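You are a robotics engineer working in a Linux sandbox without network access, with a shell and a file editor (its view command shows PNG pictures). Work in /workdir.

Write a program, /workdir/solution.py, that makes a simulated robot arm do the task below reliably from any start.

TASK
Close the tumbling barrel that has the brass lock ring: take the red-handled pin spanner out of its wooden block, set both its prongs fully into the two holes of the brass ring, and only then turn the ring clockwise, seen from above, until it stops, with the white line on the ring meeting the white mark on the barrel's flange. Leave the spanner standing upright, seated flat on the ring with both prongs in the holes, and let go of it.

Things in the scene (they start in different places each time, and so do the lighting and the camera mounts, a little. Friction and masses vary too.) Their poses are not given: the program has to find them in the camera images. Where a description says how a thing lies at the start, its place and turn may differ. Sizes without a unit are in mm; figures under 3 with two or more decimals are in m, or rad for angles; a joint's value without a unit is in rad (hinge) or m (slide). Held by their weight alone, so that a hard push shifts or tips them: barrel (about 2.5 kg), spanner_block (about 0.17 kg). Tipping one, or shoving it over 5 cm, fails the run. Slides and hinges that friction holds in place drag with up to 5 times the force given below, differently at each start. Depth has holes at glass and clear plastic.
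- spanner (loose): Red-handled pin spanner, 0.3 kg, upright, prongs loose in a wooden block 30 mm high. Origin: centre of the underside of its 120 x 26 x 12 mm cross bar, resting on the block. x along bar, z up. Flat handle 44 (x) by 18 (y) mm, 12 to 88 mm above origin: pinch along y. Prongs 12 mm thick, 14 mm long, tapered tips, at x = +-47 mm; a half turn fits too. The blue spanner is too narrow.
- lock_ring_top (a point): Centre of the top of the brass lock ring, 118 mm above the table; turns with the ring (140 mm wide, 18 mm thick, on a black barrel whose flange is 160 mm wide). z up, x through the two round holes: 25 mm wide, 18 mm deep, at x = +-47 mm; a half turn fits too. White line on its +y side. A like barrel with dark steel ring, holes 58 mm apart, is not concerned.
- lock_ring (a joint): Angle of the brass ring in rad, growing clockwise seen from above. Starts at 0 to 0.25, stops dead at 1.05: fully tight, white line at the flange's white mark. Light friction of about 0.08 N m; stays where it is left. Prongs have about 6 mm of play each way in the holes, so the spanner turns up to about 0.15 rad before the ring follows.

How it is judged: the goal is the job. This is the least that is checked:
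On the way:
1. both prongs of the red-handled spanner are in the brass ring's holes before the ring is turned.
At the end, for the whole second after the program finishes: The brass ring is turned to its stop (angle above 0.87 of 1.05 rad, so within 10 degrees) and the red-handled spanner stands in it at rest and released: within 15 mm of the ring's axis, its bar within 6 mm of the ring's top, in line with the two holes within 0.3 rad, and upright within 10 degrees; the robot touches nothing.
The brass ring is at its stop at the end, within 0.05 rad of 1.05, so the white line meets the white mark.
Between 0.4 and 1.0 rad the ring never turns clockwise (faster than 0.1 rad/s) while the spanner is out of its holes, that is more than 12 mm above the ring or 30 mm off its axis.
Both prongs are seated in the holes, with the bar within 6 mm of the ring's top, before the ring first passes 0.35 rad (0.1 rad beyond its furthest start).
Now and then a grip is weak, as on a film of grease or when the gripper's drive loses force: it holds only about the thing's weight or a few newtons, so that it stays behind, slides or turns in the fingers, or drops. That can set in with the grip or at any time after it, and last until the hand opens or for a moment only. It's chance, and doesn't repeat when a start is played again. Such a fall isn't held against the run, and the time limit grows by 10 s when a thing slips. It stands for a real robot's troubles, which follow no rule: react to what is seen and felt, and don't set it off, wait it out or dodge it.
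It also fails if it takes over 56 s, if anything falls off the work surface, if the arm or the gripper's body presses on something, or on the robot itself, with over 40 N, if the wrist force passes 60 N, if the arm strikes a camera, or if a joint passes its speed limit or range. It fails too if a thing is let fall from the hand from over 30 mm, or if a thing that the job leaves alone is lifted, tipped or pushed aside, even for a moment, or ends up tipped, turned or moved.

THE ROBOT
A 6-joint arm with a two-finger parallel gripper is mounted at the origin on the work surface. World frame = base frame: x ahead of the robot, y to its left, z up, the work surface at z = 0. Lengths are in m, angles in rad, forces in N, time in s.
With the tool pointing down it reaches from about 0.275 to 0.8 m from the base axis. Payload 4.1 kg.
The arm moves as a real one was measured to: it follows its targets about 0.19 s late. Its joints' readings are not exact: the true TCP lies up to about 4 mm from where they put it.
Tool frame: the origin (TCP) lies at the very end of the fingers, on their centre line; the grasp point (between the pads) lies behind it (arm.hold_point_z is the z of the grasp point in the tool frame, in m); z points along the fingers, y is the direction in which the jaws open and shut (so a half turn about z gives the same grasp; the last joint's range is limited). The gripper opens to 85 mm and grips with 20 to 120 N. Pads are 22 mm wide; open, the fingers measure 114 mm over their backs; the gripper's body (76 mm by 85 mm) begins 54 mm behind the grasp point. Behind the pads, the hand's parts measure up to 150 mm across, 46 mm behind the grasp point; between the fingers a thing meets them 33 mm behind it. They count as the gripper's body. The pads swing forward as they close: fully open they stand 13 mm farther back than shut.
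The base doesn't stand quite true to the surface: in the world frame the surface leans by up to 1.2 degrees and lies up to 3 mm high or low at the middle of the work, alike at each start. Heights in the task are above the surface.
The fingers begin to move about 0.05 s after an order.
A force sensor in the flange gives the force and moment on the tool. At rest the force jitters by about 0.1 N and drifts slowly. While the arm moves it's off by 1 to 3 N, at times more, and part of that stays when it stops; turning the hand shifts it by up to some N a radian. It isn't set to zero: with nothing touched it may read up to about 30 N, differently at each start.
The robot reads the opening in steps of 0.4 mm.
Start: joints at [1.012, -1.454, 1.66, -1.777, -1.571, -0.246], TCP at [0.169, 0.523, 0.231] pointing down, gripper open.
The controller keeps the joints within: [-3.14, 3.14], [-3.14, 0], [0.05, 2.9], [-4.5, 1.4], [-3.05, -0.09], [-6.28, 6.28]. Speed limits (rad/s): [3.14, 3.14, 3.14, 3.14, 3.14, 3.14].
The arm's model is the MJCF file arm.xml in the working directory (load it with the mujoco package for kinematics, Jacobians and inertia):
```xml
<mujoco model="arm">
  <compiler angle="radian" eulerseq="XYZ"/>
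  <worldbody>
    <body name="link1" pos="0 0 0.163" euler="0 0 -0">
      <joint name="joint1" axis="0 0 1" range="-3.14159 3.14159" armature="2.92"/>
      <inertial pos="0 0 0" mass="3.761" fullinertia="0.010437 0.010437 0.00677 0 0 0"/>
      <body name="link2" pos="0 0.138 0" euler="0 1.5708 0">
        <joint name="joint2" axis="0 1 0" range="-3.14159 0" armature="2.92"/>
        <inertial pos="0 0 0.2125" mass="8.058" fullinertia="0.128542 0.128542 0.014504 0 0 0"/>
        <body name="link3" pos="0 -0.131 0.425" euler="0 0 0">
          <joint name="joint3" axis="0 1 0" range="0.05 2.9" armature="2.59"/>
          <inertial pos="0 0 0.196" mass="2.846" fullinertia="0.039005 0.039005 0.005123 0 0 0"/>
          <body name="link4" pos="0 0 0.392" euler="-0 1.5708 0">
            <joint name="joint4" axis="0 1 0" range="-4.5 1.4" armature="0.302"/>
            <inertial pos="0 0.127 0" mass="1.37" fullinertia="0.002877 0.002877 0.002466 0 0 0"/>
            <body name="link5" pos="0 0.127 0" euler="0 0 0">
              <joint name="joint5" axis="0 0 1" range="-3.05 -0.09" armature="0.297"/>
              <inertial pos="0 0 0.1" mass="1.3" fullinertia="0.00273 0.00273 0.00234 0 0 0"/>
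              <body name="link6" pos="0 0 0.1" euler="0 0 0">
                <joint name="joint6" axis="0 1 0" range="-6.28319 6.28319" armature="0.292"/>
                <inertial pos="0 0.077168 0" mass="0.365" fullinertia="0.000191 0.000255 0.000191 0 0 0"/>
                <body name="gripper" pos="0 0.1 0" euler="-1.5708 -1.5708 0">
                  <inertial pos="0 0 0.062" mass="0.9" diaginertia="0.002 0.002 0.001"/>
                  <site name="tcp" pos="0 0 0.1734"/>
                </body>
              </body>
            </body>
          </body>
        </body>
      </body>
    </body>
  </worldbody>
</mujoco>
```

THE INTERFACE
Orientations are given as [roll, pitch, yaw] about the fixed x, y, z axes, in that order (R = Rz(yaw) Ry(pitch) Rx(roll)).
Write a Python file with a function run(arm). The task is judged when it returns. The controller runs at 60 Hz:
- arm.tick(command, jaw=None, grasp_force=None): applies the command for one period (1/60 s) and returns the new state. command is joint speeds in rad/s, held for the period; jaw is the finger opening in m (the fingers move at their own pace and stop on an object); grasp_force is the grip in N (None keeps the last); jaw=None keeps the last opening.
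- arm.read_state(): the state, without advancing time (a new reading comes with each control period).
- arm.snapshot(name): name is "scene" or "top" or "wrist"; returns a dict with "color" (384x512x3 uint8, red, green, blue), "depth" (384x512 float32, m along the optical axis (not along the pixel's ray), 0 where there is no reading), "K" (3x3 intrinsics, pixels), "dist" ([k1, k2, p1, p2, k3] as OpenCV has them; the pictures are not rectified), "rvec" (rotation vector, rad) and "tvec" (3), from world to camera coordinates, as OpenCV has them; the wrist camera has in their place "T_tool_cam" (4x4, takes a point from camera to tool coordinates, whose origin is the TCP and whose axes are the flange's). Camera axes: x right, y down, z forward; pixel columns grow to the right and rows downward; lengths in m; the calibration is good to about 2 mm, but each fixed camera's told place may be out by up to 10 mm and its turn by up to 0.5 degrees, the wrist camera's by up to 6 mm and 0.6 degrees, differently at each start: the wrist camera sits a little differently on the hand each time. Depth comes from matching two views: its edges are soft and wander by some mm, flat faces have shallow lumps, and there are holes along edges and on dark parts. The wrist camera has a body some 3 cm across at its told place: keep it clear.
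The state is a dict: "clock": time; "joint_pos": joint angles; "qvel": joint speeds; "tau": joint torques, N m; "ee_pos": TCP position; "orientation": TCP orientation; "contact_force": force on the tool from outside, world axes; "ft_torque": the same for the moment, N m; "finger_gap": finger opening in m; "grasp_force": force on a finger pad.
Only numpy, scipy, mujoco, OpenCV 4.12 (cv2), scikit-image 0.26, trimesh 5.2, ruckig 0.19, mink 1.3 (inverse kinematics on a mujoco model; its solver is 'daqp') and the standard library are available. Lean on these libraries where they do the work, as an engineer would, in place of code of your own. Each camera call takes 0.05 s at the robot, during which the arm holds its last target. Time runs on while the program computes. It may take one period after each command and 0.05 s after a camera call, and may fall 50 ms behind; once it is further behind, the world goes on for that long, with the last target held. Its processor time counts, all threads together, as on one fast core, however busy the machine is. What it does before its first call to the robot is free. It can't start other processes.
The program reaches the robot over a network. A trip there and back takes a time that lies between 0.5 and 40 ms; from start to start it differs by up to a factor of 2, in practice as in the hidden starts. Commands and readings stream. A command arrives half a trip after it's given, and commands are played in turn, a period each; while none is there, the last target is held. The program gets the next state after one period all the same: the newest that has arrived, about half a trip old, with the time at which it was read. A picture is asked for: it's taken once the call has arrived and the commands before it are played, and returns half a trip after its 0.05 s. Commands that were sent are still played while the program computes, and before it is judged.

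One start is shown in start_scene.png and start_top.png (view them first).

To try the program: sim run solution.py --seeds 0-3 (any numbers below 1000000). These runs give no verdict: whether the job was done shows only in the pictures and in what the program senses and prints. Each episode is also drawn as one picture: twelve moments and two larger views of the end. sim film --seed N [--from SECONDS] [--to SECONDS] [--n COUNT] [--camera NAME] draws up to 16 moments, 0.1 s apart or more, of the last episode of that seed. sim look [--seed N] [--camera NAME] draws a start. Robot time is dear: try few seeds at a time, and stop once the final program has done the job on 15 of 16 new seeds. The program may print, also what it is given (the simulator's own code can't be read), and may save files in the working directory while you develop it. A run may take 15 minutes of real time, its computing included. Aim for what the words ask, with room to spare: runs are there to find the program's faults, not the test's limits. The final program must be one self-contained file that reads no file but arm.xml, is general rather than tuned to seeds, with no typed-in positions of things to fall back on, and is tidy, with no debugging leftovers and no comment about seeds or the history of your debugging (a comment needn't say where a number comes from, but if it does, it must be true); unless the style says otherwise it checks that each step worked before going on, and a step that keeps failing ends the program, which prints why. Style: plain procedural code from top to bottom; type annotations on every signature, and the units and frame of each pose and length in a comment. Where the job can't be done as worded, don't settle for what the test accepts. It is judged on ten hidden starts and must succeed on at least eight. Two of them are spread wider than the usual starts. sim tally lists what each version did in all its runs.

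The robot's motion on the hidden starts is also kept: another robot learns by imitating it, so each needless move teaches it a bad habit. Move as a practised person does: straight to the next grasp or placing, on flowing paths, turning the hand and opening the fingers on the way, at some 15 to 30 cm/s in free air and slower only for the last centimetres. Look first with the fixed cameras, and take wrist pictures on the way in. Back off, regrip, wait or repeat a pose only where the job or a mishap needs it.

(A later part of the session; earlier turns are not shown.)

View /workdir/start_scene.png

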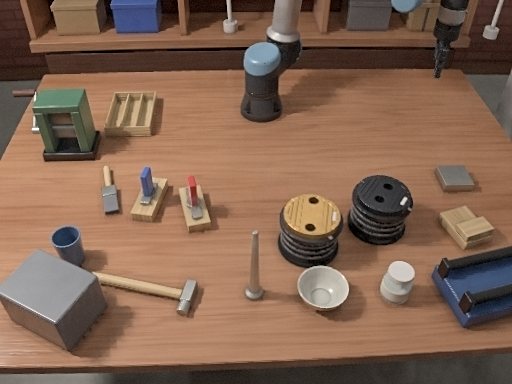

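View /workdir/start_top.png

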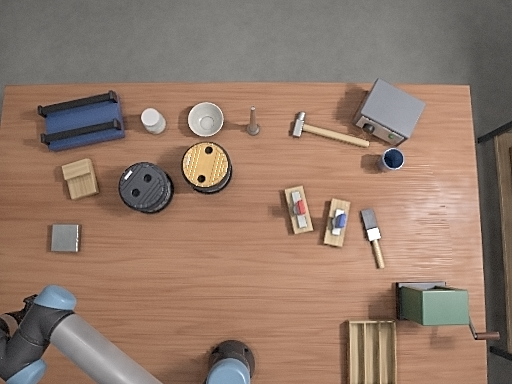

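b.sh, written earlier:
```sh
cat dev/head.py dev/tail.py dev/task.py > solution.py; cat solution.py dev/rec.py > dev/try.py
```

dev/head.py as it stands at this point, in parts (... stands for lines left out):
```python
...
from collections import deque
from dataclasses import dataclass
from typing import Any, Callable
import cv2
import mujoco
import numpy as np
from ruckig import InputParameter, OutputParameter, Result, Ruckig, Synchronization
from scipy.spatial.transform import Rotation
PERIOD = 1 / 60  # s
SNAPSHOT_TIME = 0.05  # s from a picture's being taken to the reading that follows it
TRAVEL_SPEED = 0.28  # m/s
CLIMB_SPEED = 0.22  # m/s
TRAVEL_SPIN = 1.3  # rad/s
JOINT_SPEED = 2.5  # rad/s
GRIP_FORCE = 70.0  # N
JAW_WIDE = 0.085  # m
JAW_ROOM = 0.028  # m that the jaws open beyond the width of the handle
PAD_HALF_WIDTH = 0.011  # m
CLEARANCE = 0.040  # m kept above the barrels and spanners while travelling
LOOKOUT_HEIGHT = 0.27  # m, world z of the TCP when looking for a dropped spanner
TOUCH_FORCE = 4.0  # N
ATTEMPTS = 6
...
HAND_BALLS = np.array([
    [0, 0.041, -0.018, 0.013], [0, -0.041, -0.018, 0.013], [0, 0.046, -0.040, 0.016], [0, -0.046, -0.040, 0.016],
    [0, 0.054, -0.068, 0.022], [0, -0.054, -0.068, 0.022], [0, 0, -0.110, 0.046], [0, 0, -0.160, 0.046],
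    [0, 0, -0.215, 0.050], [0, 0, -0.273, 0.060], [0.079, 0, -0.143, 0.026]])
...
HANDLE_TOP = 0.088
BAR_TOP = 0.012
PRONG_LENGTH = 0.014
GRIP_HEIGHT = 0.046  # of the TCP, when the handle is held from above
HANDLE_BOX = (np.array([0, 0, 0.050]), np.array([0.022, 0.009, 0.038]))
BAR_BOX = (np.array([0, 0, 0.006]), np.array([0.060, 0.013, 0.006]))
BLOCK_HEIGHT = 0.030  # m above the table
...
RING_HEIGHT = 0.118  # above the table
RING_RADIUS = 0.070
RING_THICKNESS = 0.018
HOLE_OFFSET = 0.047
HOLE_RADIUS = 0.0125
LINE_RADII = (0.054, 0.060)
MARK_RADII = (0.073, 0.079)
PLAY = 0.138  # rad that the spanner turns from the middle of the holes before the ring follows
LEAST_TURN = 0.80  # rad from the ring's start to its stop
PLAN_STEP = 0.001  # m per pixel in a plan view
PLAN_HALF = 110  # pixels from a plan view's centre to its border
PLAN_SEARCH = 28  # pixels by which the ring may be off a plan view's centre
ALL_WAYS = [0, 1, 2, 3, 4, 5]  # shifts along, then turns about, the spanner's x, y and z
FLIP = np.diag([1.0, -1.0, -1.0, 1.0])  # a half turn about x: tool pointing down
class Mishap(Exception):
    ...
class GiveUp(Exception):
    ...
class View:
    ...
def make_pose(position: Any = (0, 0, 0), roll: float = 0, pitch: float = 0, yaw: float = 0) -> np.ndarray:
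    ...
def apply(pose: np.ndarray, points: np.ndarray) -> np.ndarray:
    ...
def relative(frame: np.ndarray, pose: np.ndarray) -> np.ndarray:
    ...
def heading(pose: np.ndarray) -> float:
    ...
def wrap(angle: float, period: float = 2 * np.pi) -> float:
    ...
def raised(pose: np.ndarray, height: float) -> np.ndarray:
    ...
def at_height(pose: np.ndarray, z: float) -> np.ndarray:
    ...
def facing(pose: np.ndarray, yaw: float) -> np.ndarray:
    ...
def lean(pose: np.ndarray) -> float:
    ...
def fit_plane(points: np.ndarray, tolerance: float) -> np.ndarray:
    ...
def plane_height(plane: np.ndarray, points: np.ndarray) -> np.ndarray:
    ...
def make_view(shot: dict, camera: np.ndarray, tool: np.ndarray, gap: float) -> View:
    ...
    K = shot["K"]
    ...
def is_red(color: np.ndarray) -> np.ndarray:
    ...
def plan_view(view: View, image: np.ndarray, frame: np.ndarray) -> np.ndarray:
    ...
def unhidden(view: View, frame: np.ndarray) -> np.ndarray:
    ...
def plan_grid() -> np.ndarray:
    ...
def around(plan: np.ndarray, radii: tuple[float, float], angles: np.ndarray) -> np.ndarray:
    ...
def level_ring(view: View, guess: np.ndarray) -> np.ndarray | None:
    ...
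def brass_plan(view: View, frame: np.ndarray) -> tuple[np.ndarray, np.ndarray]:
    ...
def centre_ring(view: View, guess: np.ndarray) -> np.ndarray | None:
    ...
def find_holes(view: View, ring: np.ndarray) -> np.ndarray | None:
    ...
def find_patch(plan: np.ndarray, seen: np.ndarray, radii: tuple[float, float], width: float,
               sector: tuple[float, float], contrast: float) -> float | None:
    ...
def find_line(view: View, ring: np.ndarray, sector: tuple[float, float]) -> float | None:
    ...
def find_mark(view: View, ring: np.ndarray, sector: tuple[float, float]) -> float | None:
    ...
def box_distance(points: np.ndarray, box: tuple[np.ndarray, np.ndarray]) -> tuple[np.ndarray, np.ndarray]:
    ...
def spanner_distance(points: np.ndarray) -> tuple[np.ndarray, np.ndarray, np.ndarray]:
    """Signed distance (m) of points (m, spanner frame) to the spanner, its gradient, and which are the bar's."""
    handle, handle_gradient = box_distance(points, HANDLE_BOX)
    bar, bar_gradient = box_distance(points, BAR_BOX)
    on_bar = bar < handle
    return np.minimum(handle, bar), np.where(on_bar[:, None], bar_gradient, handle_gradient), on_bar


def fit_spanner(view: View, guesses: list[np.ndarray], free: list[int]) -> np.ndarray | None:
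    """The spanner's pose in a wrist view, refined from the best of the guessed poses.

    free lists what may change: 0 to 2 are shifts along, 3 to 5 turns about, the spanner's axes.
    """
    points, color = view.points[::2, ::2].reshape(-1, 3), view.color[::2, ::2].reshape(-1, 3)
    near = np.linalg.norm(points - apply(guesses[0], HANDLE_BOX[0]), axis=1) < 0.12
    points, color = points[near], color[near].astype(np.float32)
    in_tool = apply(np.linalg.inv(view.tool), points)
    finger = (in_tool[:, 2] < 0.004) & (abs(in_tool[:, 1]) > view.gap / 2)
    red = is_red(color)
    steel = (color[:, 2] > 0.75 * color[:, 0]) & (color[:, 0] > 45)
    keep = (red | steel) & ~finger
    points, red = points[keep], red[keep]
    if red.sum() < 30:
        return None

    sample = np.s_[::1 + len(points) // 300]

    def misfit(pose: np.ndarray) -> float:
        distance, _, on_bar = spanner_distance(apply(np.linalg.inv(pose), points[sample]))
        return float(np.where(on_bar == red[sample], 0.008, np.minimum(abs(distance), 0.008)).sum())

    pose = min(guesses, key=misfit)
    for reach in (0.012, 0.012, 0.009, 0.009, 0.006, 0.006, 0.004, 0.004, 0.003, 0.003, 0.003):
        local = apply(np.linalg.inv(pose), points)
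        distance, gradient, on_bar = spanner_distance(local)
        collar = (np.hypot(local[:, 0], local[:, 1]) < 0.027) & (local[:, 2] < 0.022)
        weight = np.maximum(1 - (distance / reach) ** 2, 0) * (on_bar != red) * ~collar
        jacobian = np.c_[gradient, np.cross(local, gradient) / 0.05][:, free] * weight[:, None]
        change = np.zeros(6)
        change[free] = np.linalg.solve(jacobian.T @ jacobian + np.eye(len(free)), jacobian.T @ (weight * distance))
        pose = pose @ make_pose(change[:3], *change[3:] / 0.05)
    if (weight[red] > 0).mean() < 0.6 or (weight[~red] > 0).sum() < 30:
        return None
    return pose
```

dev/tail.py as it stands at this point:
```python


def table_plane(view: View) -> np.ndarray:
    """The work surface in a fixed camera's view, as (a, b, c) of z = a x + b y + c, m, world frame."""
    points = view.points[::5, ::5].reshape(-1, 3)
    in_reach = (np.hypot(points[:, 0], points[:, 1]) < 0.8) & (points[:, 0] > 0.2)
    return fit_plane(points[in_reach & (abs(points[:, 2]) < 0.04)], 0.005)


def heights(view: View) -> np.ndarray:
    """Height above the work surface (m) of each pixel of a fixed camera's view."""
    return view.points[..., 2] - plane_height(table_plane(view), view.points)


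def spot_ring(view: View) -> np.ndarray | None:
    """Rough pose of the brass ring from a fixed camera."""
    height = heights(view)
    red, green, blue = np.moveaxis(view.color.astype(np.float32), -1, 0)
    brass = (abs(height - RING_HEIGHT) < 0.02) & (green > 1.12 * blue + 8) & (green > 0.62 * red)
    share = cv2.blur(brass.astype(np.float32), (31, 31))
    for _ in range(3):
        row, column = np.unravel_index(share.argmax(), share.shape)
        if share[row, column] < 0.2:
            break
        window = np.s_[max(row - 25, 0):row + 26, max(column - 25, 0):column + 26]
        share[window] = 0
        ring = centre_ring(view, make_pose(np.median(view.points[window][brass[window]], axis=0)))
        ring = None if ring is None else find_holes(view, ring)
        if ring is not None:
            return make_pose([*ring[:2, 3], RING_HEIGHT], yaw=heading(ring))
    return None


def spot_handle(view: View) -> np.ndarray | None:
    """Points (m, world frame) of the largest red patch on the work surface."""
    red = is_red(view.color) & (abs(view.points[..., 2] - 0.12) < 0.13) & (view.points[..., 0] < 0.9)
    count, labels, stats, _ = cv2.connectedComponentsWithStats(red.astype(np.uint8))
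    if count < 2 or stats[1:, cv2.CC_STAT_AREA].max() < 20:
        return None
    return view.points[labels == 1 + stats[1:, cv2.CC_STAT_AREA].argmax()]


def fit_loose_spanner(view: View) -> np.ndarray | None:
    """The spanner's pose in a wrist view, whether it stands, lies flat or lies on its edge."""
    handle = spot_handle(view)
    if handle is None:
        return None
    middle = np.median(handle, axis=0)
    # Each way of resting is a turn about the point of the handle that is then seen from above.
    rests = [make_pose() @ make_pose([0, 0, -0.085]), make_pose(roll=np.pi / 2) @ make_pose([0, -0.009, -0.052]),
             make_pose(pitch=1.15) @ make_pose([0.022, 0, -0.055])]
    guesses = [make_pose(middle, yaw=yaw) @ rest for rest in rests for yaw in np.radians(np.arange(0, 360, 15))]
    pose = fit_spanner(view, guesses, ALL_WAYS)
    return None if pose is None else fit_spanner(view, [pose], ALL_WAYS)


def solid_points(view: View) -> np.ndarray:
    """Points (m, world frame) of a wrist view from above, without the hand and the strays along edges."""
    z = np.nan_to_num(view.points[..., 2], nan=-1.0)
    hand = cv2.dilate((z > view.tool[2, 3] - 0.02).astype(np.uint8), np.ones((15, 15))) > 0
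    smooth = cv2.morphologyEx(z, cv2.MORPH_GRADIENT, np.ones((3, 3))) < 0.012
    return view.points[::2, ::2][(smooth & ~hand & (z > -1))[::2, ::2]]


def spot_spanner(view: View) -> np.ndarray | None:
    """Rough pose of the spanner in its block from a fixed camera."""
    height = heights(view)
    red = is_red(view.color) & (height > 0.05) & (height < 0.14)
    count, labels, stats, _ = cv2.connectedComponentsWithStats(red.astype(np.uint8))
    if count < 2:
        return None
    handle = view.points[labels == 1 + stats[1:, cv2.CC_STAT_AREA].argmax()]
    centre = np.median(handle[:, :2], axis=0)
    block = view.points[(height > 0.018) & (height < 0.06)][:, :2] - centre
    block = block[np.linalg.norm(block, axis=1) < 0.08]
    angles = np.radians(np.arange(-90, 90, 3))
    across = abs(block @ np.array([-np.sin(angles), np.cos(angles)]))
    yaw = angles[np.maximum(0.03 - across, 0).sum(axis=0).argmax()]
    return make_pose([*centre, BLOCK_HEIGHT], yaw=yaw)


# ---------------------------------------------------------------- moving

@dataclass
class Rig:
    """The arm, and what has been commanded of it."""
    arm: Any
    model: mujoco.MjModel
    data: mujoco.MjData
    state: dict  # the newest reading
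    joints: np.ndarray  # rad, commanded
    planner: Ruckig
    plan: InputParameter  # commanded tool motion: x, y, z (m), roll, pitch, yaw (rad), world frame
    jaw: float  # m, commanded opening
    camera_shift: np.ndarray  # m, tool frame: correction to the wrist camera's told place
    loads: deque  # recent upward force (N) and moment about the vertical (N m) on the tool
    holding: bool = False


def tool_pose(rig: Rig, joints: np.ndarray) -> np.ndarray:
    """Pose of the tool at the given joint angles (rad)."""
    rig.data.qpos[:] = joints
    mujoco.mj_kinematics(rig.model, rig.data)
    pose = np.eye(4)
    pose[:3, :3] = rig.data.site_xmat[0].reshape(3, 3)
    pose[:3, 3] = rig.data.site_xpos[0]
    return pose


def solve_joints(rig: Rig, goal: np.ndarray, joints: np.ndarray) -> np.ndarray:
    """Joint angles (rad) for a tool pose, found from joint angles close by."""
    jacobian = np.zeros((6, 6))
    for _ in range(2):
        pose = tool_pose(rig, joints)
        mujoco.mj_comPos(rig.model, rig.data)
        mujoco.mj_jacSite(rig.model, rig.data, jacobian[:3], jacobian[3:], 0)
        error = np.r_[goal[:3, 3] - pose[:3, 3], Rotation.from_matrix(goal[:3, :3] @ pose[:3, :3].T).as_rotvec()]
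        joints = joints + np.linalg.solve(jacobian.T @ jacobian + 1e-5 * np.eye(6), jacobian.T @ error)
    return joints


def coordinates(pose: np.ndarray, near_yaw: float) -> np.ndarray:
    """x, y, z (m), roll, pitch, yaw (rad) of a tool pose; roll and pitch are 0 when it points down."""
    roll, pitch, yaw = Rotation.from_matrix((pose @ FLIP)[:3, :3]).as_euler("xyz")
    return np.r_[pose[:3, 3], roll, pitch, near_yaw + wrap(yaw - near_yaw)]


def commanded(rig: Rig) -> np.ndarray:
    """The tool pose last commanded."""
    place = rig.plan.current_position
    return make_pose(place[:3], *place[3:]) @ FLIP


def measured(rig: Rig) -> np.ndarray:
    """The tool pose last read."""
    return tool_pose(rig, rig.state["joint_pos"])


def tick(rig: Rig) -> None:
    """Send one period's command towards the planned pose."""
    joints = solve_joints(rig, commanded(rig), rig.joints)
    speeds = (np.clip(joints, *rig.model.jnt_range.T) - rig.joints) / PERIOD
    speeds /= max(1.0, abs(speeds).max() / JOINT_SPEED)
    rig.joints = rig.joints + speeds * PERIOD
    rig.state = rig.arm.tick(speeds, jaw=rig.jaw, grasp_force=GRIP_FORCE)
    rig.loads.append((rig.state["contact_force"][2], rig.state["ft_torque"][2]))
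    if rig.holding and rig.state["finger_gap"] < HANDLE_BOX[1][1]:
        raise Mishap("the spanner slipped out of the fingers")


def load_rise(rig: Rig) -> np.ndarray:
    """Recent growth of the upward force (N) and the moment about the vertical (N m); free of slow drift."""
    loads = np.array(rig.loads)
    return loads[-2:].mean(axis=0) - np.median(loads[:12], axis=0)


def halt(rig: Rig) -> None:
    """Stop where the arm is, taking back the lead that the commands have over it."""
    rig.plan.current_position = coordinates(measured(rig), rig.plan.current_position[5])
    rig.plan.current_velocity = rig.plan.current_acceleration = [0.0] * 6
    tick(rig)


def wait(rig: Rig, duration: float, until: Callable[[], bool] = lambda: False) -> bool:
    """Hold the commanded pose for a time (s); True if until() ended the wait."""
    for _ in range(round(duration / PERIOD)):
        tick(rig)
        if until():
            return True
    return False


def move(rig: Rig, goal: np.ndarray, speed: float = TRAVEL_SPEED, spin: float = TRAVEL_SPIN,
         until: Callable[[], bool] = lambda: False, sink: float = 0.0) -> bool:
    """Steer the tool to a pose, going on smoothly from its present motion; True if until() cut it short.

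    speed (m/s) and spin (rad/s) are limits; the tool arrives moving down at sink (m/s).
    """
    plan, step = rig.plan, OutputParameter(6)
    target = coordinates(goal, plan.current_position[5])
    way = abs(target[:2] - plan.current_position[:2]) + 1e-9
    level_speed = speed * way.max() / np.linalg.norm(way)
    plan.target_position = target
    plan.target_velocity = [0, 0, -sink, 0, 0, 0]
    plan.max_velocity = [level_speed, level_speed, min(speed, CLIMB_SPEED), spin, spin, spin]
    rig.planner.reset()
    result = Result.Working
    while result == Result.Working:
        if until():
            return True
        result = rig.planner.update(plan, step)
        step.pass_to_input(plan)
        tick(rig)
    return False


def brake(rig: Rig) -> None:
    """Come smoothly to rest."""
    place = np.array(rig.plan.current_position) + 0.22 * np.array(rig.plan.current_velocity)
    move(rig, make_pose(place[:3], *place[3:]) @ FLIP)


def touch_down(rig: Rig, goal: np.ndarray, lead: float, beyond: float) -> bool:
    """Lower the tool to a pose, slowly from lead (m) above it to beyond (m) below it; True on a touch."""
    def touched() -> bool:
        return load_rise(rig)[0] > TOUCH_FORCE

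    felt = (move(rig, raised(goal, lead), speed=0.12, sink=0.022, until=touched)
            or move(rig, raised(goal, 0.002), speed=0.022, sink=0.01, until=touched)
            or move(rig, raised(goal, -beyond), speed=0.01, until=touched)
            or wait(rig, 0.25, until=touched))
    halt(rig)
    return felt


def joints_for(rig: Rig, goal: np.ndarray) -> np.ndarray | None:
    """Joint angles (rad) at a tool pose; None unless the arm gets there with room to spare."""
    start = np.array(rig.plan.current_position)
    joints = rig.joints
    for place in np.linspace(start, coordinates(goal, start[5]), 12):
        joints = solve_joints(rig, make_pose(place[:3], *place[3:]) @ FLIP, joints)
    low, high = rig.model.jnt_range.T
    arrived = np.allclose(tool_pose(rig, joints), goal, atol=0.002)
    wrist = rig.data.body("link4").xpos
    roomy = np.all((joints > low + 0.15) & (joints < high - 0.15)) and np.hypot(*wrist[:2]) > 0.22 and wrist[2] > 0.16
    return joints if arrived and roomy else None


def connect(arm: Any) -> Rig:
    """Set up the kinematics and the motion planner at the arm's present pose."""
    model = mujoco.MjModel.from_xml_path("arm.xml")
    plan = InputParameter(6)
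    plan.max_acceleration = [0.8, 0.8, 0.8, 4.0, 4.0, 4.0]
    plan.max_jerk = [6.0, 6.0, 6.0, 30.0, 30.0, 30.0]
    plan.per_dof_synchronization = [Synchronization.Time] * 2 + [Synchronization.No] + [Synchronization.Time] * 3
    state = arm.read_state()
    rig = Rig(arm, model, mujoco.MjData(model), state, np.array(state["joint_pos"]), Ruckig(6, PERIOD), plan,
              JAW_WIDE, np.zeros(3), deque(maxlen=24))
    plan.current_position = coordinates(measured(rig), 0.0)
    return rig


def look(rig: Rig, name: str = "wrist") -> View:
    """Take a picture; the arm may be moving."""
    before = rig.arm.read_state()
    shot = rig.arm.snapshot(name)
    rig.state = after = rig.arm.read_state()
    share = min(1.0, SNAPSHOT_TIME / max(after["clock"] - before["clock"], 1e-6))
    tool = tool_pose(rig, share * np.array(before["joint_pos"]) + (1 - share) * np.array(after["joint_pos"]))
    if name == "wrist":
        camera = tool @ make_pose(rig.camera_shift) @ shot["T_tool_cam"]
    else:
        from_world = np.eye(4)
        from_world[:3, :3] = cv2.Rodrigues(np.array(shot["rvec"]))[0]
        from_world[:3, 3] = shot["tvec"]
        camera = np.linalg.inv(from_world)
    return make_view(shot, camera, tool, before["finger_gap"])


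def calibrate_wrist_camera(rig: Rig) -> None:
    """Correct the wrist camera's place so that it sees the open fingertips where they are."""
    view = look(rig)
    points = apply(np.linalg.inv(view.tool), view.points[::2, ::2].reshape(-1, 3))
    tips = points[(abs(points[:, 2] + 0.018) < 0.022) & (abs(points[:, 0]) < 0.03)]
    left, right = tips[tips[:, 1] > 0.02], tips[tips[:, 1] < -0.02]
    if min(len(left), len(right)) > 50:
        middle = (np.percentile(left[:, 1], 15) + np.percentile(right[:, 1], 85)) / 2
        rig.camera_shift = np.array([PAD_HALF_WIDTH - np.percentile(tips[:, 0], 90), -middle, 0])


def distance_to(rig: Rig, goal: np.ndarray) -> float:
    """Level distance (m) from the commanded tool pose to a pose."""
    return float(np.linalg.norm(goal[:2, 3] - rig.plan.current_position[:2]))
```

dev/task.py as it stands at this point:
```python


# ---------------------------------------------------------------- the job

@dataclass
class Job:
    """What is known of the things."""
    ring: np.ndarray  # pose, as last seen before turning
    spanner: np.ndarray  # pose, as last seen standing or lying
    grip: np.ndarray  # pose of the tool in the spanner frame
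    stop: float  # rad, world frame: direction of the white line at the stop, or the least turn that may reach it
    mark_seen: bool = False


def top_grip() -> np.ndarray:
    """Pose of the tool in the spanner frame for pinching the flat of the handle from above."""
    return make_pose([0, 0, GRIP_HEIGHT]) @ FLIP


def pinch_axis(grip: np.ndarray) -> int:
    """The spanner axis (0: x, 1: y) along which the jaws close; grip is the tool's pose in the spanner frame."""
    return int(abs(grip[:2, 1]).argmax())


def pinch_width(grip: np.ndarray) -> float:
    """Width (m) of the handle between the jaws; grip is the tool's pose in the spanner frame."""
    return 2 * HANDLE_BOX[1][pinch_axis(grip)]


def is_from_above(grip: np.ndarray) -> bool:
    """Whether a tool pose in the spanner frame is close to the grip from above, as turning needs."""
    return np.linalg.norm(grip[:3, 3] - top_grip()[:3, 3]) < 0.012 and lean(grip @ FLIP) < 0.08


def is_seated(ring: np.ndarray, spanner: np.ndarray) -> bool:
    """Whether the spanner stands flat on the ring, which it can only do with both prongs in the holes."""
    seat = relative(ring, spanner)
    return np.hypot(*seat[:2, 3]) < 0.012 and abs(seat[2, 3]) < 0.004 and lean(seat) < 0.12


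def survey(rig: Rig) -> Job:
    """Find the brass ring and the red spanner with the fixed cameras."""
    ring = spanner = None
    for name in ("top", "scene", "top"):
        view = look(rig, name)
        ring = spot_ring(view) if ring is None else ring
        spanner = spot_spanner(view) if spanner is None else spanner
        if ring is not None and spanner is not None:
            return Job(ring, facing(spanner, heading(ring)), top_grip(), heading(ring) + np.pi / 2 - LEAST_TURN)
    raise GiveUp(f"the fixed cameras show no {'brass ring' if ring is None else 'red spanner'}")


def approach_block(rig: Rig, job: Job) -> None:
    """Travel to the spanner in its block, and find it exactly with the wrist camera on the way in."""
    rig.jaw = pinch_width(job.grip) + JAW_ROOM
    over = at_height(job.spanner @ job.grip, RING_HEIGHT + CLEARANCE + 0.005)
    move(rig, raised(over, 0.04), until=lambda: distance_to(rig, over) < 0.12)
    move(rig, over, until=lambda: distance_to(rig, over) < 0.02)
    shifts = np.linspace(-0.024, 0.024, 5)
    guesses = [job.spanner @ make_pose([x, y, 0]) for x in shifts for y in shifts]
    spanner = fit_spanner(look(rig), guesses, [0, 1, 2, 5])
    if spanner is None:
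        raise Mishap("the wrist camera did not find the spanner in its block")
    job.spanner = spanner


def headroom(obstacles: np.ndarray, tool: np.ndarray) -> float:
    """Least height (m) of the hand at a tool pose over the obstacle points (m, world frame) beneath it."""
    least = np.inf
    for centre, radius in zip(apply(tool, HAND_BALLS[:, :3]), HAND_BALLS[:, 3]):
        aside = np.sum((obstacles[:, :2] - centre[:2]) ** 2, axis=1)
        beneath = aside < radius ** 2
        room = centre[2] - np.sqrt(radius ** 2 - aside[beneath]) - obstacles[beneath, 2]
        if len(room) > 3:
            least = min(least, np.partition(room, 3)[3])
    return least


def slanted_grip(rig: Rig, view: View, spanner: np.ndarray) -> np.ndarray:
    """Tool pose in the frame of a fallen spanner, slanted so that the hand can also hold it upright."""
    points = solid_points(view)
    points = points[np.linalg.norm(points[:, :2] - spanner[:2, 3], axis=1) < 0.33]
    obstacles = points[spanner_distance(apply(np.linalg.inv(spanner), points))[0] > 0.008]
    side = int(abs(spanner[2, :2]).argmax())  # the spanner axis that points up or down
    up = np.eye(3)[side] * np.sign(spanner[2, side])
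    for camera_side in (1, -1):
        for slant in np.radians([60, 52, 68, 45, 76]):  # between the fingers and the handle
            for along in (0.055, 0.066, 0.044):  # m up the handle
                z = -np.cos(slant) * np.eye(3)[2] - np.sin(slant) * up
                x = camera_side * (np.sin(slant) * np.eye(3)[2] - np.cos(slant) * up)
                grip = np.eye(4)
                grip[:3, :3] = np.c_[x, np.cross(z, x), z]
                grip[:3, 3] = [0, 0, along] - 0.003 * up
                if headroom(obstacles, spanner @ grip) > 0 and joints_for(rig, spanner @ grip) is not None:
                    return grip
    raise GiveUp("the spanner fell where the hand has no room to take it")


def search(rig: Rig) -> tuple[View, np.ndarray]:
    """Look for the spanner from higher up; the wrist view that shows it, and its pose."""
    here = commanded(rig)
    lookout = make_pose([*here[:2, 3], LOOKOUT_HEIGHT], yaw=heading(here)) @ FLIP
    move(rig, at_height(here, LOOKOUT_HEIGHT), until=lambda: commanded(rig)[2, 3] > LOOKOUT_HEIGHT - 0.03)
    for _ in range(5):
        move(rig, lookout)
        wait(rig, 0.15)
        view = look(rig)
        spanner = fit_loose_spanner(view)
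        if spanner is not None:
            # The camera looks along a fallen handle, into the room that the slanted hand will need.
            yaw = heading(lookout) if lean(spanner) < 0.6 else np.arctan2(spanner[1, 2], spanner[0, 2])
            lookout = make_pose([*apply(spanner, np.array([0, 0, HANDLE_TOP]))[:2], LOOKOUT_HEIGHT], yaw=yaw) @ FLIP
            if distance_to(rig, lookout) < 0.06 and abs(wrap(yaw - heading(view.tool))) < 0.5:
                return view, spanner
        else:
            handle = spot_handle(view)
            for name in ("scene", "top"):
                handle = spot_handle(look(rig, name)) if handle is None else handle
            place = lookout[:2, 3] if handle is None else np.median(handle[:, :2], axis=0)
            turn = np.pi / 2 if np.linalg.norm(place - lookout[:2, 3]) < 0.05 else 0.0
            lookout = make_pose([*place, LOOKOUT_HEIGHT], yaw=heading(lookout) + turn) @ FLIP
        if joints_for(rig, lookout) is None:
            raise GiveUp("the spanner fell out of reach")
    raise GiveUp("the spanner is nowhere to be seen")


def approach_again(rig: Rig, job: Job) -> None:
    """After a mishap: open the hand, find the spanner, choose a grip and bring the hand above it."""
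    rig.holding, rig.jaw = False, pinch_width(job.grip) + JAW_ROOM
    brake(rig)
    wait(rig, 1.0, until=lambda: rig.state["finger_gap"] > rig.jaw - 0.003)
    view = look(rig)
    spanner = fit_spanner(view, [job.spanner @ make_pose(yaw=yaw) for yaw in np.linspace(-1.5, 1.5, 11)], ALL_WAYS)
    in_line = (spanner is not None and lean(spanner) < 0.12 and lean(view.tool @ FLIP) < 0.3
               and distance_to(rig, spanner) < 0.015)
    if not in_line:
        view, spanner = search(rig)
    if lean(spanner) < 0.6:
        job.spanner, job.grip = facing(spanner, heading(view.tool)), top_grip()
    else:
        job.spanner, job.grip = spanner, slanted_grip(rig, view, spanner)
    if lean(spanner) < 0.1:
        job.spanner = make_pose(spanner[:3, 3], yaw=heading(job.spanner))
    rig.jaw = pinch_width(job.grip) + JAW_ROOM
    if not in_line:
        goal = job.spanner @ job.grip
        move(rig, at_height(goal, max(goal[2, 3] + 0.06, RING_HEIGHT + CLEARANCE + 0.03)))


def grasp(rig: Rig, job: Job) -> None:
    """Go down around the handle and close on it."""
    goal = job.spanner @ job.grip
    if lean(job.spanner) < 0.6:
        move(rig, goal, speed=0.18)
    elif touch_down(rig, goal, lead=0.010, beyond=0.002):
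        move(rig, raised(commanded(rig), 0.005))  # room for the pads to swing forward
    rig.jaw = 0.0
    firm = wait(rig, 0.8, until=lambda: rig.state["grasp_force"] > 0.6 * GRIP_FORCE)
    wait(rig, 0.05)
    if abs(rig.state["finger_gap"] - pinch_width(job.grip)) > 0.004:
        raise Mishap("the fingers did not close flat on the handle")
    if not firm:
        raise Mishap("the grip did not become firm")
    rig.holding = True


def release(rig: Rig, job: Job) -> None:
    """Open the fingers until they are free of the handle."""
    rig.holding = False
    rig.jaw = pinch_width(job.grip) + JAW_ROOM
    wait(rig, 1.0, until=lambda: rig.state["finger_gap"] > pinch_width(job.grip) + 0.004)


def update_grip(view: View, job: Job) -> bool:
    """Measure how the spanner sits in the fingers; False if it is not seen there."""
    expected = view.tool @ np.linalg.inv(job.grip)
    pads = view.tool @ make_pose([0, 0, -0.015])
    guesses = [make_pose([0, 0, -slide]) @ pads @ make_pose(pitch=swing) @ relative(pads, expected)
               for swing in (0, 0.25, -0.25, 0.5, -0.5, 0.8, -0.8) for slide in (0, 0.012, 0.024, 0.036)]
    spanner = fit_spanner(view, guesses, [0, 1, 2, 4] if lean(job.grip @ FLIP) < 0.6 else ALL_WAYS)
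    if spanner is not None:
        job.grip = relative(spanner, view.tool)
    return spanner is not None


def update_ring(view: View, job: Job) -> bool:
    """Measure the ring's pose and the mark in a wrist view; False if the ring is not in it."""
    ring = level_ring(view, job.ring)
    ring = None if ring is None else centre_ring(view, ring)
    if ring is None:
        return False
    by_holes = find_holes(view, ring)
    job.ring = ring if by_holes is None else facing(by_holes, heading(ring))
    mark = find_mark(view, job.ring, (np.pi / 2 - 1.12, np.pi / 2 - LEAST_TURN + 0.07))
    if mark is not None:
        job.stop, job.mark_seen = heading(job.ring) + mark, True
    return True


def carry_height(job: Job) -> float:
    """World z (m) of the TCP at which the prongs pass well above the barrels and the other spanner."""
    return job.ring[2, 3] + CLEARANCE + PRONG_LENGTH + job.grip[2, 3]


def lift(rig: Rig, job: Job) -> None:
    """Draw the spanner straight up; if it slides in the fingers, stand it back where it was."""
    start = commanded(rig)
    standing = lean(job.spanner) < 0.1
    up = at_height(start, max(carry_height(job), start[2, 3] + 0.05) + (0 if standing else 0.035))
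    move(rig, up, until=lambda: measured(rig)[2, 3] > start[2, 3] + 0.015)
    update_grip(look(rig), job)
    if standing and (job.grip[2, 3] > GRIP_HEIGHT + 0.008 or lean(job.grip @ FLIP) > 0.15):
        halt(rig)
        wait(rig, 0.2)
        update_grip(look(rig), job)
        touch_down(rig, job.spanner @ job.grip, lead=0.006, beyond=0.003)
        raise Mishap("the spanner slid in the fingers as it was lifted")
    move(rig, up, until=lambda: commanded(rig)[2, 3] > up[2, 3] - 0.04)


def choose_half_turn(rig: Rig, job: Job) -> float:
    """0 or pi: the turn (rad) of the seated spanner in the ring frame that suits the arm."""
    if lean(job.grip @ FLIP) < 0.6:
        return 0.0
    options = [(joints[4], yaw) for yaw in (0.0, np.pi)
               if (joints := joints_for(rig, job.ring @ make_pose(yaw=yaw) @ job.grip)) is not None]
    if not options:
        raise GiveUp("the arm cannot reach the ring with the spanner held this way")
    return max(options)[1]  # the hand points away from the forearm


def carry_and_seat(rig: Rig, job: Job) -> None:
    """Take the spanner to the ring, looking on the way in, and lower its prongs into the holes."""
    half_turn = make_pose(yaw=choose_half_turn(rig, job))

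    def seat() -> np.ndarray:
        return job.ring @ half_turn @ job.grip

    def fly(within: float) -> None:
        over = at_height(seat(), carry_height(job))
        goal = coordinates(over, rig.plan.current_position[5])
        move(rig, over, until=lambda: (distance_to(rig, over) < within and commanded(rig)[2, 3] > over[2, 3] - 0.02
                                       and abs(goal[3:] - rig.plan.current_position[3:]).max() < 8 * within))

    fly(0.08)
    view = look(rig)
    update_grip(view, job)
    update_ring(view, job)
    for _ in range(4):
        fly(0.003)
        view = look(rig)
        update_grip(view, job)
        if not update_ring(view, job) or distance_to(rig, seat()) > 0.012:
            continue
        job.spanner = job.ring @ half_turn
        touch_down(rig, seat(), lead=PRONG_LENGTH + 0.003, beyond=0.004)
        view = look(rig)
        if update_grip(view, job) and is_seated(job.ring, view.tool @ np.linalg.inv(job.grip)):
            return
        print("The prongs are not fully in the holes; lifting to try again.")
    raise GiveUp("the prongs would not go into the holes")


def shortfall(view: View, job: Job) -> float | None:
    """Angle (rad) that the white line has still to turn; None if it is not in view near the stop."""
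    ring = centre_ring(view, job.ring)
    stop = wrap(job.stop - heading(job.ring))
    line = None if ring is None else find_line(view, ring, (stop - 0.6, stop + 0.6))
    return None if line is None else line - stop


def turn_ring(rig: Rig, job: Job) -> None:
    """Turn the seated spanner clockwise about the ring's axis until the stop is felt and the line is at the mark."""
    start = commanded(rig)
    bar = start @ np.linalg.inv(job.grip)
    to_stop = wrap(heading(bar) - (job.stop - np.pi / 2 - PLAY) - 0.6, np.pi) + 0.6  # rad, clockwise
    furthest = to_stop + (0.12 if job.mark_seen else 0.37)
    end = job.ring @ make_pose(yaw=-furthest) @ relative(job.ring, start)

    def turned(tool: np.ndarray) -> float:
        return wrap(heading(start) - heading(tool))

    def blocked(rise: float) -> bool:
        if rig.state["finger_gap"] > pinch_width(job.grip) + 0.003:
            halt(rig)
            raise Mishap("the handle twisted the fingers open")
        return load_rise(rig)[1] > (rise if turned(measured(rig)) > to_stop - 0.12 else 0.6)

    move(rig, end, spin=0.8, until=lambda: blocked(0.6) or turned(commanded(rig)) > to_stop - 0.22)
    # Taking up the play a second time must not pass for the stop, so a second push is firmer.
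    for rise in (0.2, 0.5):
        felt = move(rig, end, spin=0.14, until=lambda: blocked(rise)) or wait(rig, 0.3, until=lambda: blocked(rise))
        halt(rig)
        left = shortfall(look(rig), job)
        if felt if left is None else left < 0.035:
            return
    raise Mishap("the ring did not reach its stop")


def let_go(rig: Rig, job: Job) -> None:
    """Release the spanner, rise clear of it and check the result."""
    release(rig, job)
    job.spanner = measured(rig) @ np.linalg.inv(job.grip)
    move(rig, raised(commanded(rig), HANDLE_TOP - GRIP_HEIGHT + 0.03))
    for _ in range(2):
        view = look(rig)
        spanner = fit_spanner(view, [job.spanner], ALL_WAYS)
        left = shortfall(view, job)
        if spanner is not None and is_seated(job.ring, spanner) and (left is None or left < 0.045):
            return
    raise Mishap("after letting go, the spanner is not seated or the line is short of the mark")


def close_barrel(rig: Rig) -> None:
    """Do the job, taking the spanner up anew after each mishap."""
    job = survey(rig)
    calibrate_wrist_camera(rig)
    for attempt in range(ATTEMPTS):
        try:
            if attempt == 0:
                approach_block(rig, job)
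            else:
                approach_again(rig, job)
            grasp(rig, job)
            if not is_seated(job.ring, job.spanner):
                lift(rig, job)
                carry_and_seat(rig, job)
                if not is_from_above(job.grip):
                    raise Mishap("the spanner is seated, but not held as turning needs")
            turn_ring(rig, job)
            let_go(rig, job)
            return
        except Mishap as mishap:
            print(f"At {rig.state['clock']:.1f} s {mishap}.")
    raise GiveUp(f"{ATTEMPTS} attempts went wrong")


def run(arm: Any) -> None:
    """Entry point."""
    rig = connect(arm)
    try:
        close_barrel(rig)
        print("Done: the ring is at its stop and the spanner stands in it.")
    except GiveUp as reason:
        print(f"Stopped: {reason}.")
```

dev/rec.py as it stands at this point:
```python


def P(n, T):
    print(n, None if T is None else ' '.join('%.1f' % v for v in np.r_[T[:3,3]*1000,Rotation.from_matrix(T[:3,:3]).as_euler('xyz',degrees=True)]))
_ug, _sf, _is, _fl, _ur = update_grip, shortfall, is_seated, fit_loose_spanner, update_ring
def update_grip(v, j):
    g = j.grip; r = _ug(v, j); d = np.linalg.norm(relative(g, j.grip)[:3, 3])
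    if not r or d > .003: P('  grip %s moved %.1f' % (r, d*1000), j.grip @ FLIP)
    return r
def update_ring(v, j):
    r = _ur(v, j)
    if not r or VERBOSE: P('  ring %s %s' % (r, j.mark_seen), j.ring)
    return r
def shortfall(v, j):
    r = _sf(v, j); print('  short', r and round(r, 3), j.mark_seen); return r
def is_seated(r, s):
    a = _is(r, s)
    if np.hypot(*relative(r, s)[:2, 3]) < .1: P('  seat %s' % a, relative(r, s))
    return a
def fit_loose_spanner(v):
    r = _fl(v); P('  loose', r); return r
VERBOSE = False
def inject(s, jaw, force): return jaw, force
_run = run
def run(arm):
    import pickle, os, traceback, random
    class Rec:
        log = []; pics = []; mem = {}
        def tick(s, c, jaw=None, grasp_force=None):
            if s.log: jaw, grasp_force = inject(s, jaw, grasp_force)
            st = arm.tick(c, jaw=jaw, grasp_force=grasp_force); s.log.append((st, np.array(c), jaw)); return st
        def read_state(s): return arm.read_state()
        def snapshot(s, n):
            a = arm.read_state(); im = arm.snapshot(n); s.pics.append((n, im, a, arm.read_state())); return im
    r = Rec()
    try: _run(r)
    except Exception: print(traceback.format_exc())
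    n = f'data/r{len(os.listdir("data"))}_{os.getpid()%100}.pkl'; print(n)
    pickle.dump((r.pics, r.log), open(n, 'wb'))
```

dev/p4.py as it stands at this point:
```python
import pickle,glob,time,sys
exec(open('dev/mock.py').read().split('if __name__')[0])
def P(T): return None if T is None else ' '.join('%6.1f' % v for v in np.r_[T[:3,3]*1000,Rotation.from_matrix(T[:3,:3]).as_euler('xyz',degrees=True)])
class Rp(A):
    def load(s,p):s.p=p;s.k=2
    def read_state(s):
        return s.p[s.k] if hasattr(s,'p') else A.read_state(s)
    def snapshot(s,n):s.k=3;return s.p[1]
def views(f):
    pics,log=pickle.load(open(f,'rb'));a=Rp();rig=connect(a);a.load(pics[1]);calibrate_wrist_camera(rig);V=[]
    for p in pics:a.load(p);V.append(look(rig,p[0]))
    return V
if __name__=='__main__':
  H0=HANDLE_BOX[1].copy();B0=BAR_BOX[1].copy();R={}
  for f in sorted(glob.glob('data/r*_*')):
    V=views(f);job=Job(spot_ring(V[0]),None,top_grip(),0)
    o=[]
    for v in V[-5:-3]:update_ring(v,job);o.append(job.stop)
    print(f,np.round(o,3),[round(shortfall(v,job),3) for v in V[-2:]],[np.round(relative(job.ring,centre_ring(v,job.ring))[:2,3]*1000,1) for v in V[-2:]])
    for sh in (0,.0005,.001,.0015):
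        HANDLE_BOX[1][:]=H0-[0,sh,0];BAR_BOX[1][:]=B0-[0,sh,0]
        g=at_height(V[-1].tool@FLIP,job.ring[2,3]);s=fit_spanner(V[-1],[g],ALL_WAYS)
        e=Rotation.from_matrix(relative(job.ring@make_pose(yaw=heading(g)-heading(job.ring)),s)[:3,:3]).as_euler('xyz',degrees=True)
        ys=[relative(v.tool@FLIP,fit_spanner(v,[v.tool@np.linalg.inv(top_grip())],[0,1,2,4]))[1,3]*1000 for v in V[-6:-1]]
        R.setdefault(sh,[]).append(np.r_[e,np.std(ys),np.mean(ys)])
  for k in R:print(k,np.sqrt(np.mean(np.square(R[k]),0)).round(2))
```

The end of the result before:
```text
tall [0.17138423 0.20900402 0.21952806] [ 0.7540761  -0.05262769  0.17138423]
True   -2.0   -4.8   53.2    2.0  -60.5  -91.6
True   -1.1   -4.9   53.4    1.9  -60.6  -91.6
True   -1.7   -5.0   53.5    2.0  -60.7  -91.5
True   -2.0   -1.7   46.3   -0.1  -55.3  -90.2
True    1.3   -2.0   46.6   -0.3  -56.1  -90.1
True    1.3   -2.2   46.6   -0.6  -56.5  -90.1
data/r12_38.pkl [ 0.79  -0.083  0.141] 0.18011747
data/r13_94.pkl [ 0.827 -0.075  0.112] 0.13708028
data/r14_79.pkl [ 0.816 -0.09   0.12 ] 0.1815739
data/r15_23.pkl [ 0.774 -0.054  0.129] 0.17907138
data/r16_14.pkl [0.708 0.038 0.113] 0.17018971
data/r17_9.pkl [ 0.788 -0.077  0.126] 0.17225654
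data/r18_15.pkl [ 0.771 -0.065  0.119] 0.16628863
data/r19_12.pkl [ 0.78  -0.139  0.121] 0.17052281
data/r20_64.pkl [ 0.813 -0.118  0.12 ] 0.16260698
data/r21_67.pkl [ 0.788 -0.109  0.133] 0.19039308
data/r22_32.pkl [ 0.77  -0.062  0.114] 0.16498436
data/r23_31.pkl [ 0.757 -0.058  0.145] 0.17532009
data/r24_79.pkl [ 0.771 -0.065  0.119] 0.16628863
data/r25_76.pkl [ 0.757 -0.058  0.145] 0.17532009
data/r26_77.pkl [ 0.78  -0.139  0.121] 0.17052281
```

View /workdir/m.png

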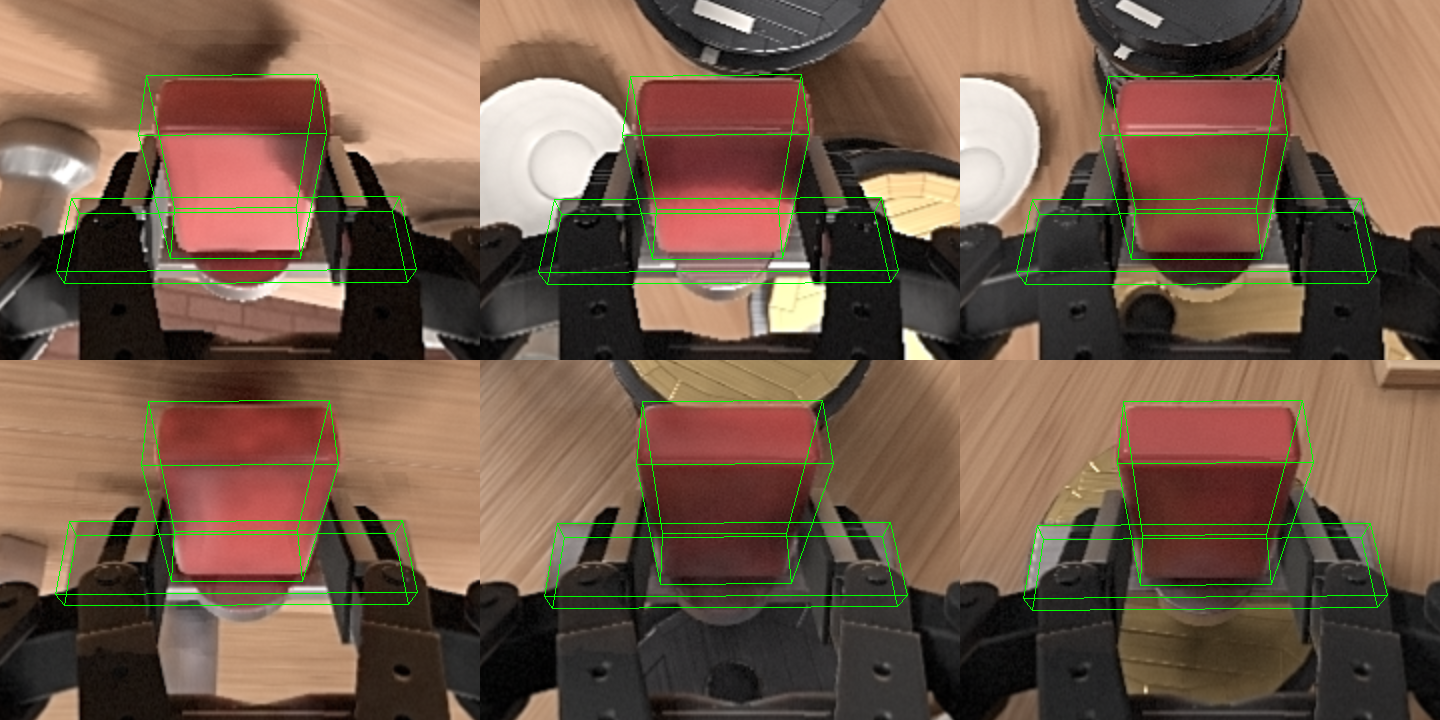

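```bash
cd /workdir; python - <<'E'
def sub(f,a,b):
    s=open(f).read(); assert a in s,a; open(f,'w').write(s.replace(a,b))
def cut(f,a,b,new):
    s=open(f).read(); i=s.index(a); j=s.index(b,i); open(f,'w').write(s[:i]+new+s[j:])
H,T,K='dev/head.py','dev/tail.py','dev/task.py'
sub(H,'free: list[int]) -> np.ndarray | None:','free: list[int], need_bar: bool = True) -> np.ndarray | None:')
sub(H,'(weight[~red] > 0).sum() < 30:','(need_bar and (weight[~red] > 0).sum() < 30):')
sub(T,'''def spot_ring(''','''def spot_tall_things(view: View) -> np.ndarray:
    """Points (m, world frame) of whatever is taller than the barrels, but for the arm, from a fixed camera."""
    height = heights(view)
    arm = cv2.dilate((height > 0.3).astype(np.uint8), np.ones((41, 41))) > 0
    tall = (height > RING_HEIGHT + 0.014) & ~arm
    tall &= cv2.blur(tall.astype(np.float32), (3, 3)) > 0.3
    return view.points[tall] + [0, 0, 0.06]  # depth rounds off the tips of thin things


def spot_ring(''')
sub(K,'''    mark_seen: bool = False
''','''    tall: np.ndarray  # m, world frame: points of things that are taller than the barrels
    mark_seen: bool = False
''')
cut(K,'def is_seated','def headroom','''def is_slanted(grip: np.ndarray) -> bool:
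    """Whether a tool pose in the spanner frame is the grip for a fallen spanner."""
    return lean(grip @ FLIP) > 0.6


def is_seated(ring: np.ndarray, spanner: np.ndarray, tolerance: float = 0.004) -> bool:
    """Whether the spanner stands flat on the ring, within tolerance (m), and so has both prongs in the holes."""
    seat = relative(ring, spanner)
    return np.hypot(*seat[:2, 3]) < 0.012 and abs(seat[2, 3]) < tolerance and lean(seat) < 0.12


def safe_height(rig: Rig, job: Job, goal: np.ndarray) -> float:
    """World z (m) that is well above everything beside the straight way to a pose."""
    way = np.linspace(rig.plan.current_position[:2], goal[:2, 3], 30)
    beside = np.linalg.norm(job.tall[:, None, :2] - way, axis=2).min(axis=1) < 0.085
    return job.tall[beside, 2].max(initial=job.ring[2, 3]) + CLEARANCE


''')
sub(K,'def slanted_grip(','''def survey(rig: Rig) -> Job:
    """Find the brass ring, the red spanner and any tall things with the fixed cameras."""
    view = look(rig, "top")
    ring, spanner, tall = spot_ring(view), spot_spanner(view), spot_tall_things(view)
    if ring is None or spanner is None:
        view = look(rig, "scene")
        ring = spot_ring(view) if ring is None else ring
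        spanner = spot_spanner(view) if spanner is None else spanner
    if ring is None or spanner is None:
        raise GiveUp(f"the fixed cameras show no {'brass ring' if ring is None else 'red spanner'}")
    spanner = facing(spanner, heading(ring))
    turned = spanner @ make_pose(yaw=np.pi)
    if headroom(tall, spanner @ top_grip()) < 0.01 < headroom(tall, turned @ top_grip()):
        spanner = turned  # puts the wrist camera on the free side
    return Job(ring, spanner, top_grip(), heading(ring) + np.pi / 2 - LEAST_TURN, tall)


def approach_block(rig: Rig, job: Job) -> None:
    """Travel to the spanner in its block, and find it exactly with the wrist camera on the way in."""
    rig.jaw = pinch_width(job.grip) + JAW_ROOM
    over = at_height(job.spanner @ job.grip, safe_height(rig, job, job.spanner) + 0.005)
    move(rig, raised(over, 0.04), until=lambda: distance_to(rig, over) < 0.12)
    move(rig, over, until=lambda: distance_to(rig, over) < 0.02)
    shifts = np.linspace(-0.024, 0.024, 5)
    guesses = [job.spanner @ make_pose([x, y, 0]) for x in shifts for y in shifts]
    spanner = fit_spanner(look(rig), guesses, [0, 1, 2, 5])
    if spanner is None:
        raise Mishap("the wrist camera did not find the spanner in its block")
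    job.spanner = spanner


def slanted_grip(''')
cut(K,'    for camera_side in','    raise GiveUp("the spanner fell where','''    for slant in np.radians([60, 52, 68, 45, 76]):  # between the fingers and the handle
        for along in (0.055, 0.066, 0.044):  # m up the handle
            z = -np.cos(slant) * np.eye(3)[2] - np.sin(slant) * up
            x = np.sin(slant) * np.eye(3)[2] - np.cos(slant) * up
            grip = np.eye(4)
            grip[:3, :3] = np.c_[x, np.cross(z, x), z]
            grip[:3, 3] = [0, 0, along] - 0.003 * up
            if headroom(obstacles, spanner @ grip) > 0 and joints_for(rig, spanner @ grip) is not None:
                return grip
''')
sub(K,'''        view, spanner = search(rig)
''','''        view, spanner = search(rig)
        if distance_to(rig, job.ring) < 0.15:
            update_ring(view, job)
''')
sub(K,'RING_HEIGHT + CLEARANCE + 0.03)))','safe_height(rig, job, goal) + 0.02)))')
sub(K,'''    spanner = fit_spanner(view, guesses, [0, 1, 2, 4] if lean(job.grip @ FLIP) < 0.6 else ALL_WAYS)
''','''    free = [0, 1, 2, 4] if pinch_axis(job.grip) == 1 else [1, 2, 3]
    spanner = fit_spanner(view, guesses, free, need_bar=not is_slanted(job.grip))
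''')
sub(K,'''def carry_height(job: Job) -> float:
    """World z (m) of the TCP at which the prongs pass well above the barrels and the other spanner."""
    return job.ring[2, 3] + CLEARANCE + PRONG_LENGTH + job.grip[2, 3]
''','''def carry_height(rig: Rig, job: Job) -> float:
    """World z (m) of the TCP at which the prongs pass well above everything on the way to the ring."""
    return safe_height(rig, job, job.ring) + PRONG_LENGTH + job.grip[2, 3]
''')
sub(K,'max(carry_height(job), start[2, 3] + 0.05) + (0 if standing else 0.035))','max(carry_height(rig, job), start[2, 3] + 0.05))')
cut(K,'def choose_half_turn','def shortfall','''def fly_over(rig: Rig, job: Job, goal: np.ndarray, within: float) -> None:
    """Carry the spanner until the tool is all but over a pose: within a level distance (m), and turned to match."""
    over = at_height(goal, carry_height(rig, job))
    angles = coordinates(over, rig.plan.current_position[5])[3:]
    move(rig, over, until=lambda: (distance_to(rig, over) < within and commanded(rig)[2, 3] > over[2, 3] - 0.02
                                   and abs(angles - rig.plan.current_position[3:]).max() < 8 * within))


def choose_half_turn(rig: Rig, job: Job) -> np.ndarray:
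    """Of the seated spanner's two poses in the ring frame, the one that suits the arm with a slanted grip."""
    options = [(joints[4], yaw) for yaw in (0.0, np.pi)
               if (joints := joints_for(rig, job.ring @ make_pose(yaw=yaw) @ job.grip)) is not None]
    if not options:
        raise GiveUp("the arm cannot reach the ring with the spanner held this way")
    return make_pose(yaw=max(options)[1])  # the hand points away from the forearm


def carry_and_seat(rig: Rig, job: Job) -> None:
    """Take the spanner to the ring, looking on the way in, and lower its prongs into the holes."""
    slanted = is_slanted(job.grip)
    if slanted:  # a slanted hand hides the ring, so it is seen from short of it with the tool still upright
        seat = choose_half_turn(rig, job)
        upright = make_pose(job.ring[:3, 3], yaw=heading(job.ring @ seat @ job.grip)) @ FLIP
        fly_over(rig, job, upright @ make_pose([-0.08, 0, 0]), within=0.003)
    else:
        seat = np.eye(4)
        fly_over(rig, job, job.ring @ job.grip, within=0.08)
    view = look(rig)
    update_grip(view, job)
    ring_seen = update_ring(view, job)
    for aside in (0.0, 0.006, -0.006, 0.0) if slanted else (0.0,) * 4:  # m, across the holes
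        fly_over(rig, job, job.ring @ seat @ job.grip, within=0.003)
        view = look(rig)
        update_grip(view, job)
        if not slanted:
            ring_seen = update_ring(view, job) or ring_seen
        if not ring_seen:
            raise GiveUp("the wrist camera does not show the ring")
        job.spanner = job.ring @ seat @ make_pose([0, aside, 0])
        goal = job.spanner @ job.grip
        if distance_to(rig, goal) > 0.012:
            fly_over(rig, job, goal, within=0.003)
        touch_down(rig, goal, lead=PRONG_LENGTH + (0.008 if slanted else 0.003), beyond=0.007)
        view = look(rig)
        if update_grip(view, job) and is_seated(job.ring, view.tool @ np.linalg.inv(job.grip),
                                                tolerance=0.007 if slanted else 0.004):
            return
        print("The prongs are not fully in the holes; lifting to try again.")
        move(rig, raised(commanded(rig), 0.02), until=lambda: commanded(rig)[2, 3] > view.tool[2, 3] + 0.015)
    raise GiveUp("the prongs would not go into the holes")


''')
sub('dev/rec.py','''def is_seated(r, s):
    a = _is(r, s)''','''def is_seated(r, s, **k):
    a = _is(r, s, **k)''')
E
sh dev/b.sh; cat > dev/p7.py <<'E'
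exec(open('dev/p4.py').read().split("if __name__=='__main__':\n  H0")[0])
for f in sorted(glob.glob('data/r*_*')):
    pics,log=pickle.load(open(f,'rb'));a=Rp();rig=connect(a);a.load(pics[0]);t=time.process_time();job=survey(rig);t=time.process_time()-t
    h=safe_height(rig,job,job.spanner);rig.plan.current_position=coordinates(job.spanner@job.grip,0)
    print(f,round(t,3),len(job.tall),P(job.spanner),h,safe_height(rig,job,job.ring),np.unique(job.tall[(job.tall[:,0]>.25)&(job.tall[:,0]<.9),:2].round(1),axis=0).tolist())
E
OPENBLAS_NUM_THREADS=1 python dev/p7.py
```

```text
data/r12_38.pkl 0.038 3349  465.5 -219.1   30.0    0.0    0.0  -36.0 0.158 0.158 [[0.3, -0.7], [0.3, -0.6], [0.8, -0.1]]
data/r13_94.pkl 0.037 3128  481.3 -359.2   30.0    0.0    0.0  -24.0 0.158 0.158 [[0.8, -0.1]]
data/r14_79.pkl 0.037 3390  603.8 -109.5   30.0    0.0    0.0   -3.0 0.158 0.158 [[0.8, -0.1]]
data/r15_23.pkl 0.034 3107  475.6  -65.6   30.0    0.0    0.0   33.0 0.158 0.158 [[0.3, -0.7], [0.3, -0.6], [0.8, -0.1]]
data/r16_14.pkl 0.034 3045  638.0 -202.0   30.0    0.0    0.0  -24.0 0.158 0.158 [[0.3, -0.6], [0.3, -0.5], [0.8, -0.1]]
data/r17_9.pkl 0.036 3332  544.9 -203.8   30.0    0.0    0.0    6.0 0.158 0.158 [[0.8, -0.1]]
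data/r18_15.pkl 0.036 3317  555.6 -190.7   30.0    0.0    0.0  -21.0 0.158 0.158 [[0.3, -0.7], [0.3, -0.6], [0.8, -0.1]]
data/r19_12.pkl 0.035 2894  554.0 -265.8   30.0    0.0    0.0   -3.0 0.158 0.158 []
data/r20_64.pkl 0.034 3580  365.7 -213.1   30.0    0.0    0.0    9.0 0.158 0.158 [[0.8, -0.1]]
data/r21_67.pkl 0.034 3351  584.6  -61.2   30.0    0.0    0.0  -24.0 0.158 0.158 [[0.3, -0.7], [0.3, -0.6], [0.3, -0.5], [0.8, -0.1]]
data/r22_32.pkl 0.036 2881  550.7 -317.8   30.0    0.0    0.0   12.0 0.158 0.158 [[0.8, -0.1]]
data/r23_31.pkl 0.034 3427  532.2 -258.5   30.0    0.0    0.0    3.0 0.158 0.158 [[0.3, -0.7], [0.3, -0.6], [0.8, -0.5], [0.8, -0.1]]
data/r24_79.pkl 0.032 3317  555.6 -190.7   30.0    0.0    0.0  -21.0 0.158 0.158 [[0.3, -0.7], [0.3, -0.6], [0.8, -0.1]]
data/r25_76.pkl 0.036 3427  532.2 -258.5   30.0    0.0    0.0    3.0 0.158 0.158 [[0.3, -0.7], [0.3, -0.6], [0.8, -0.5], [0.8, -0.1]]
data/r26_77.pkl 0.035 2894  554.0 -265.8   30.0    0.0    0.0   -3.0 0.158 0.158 []
```

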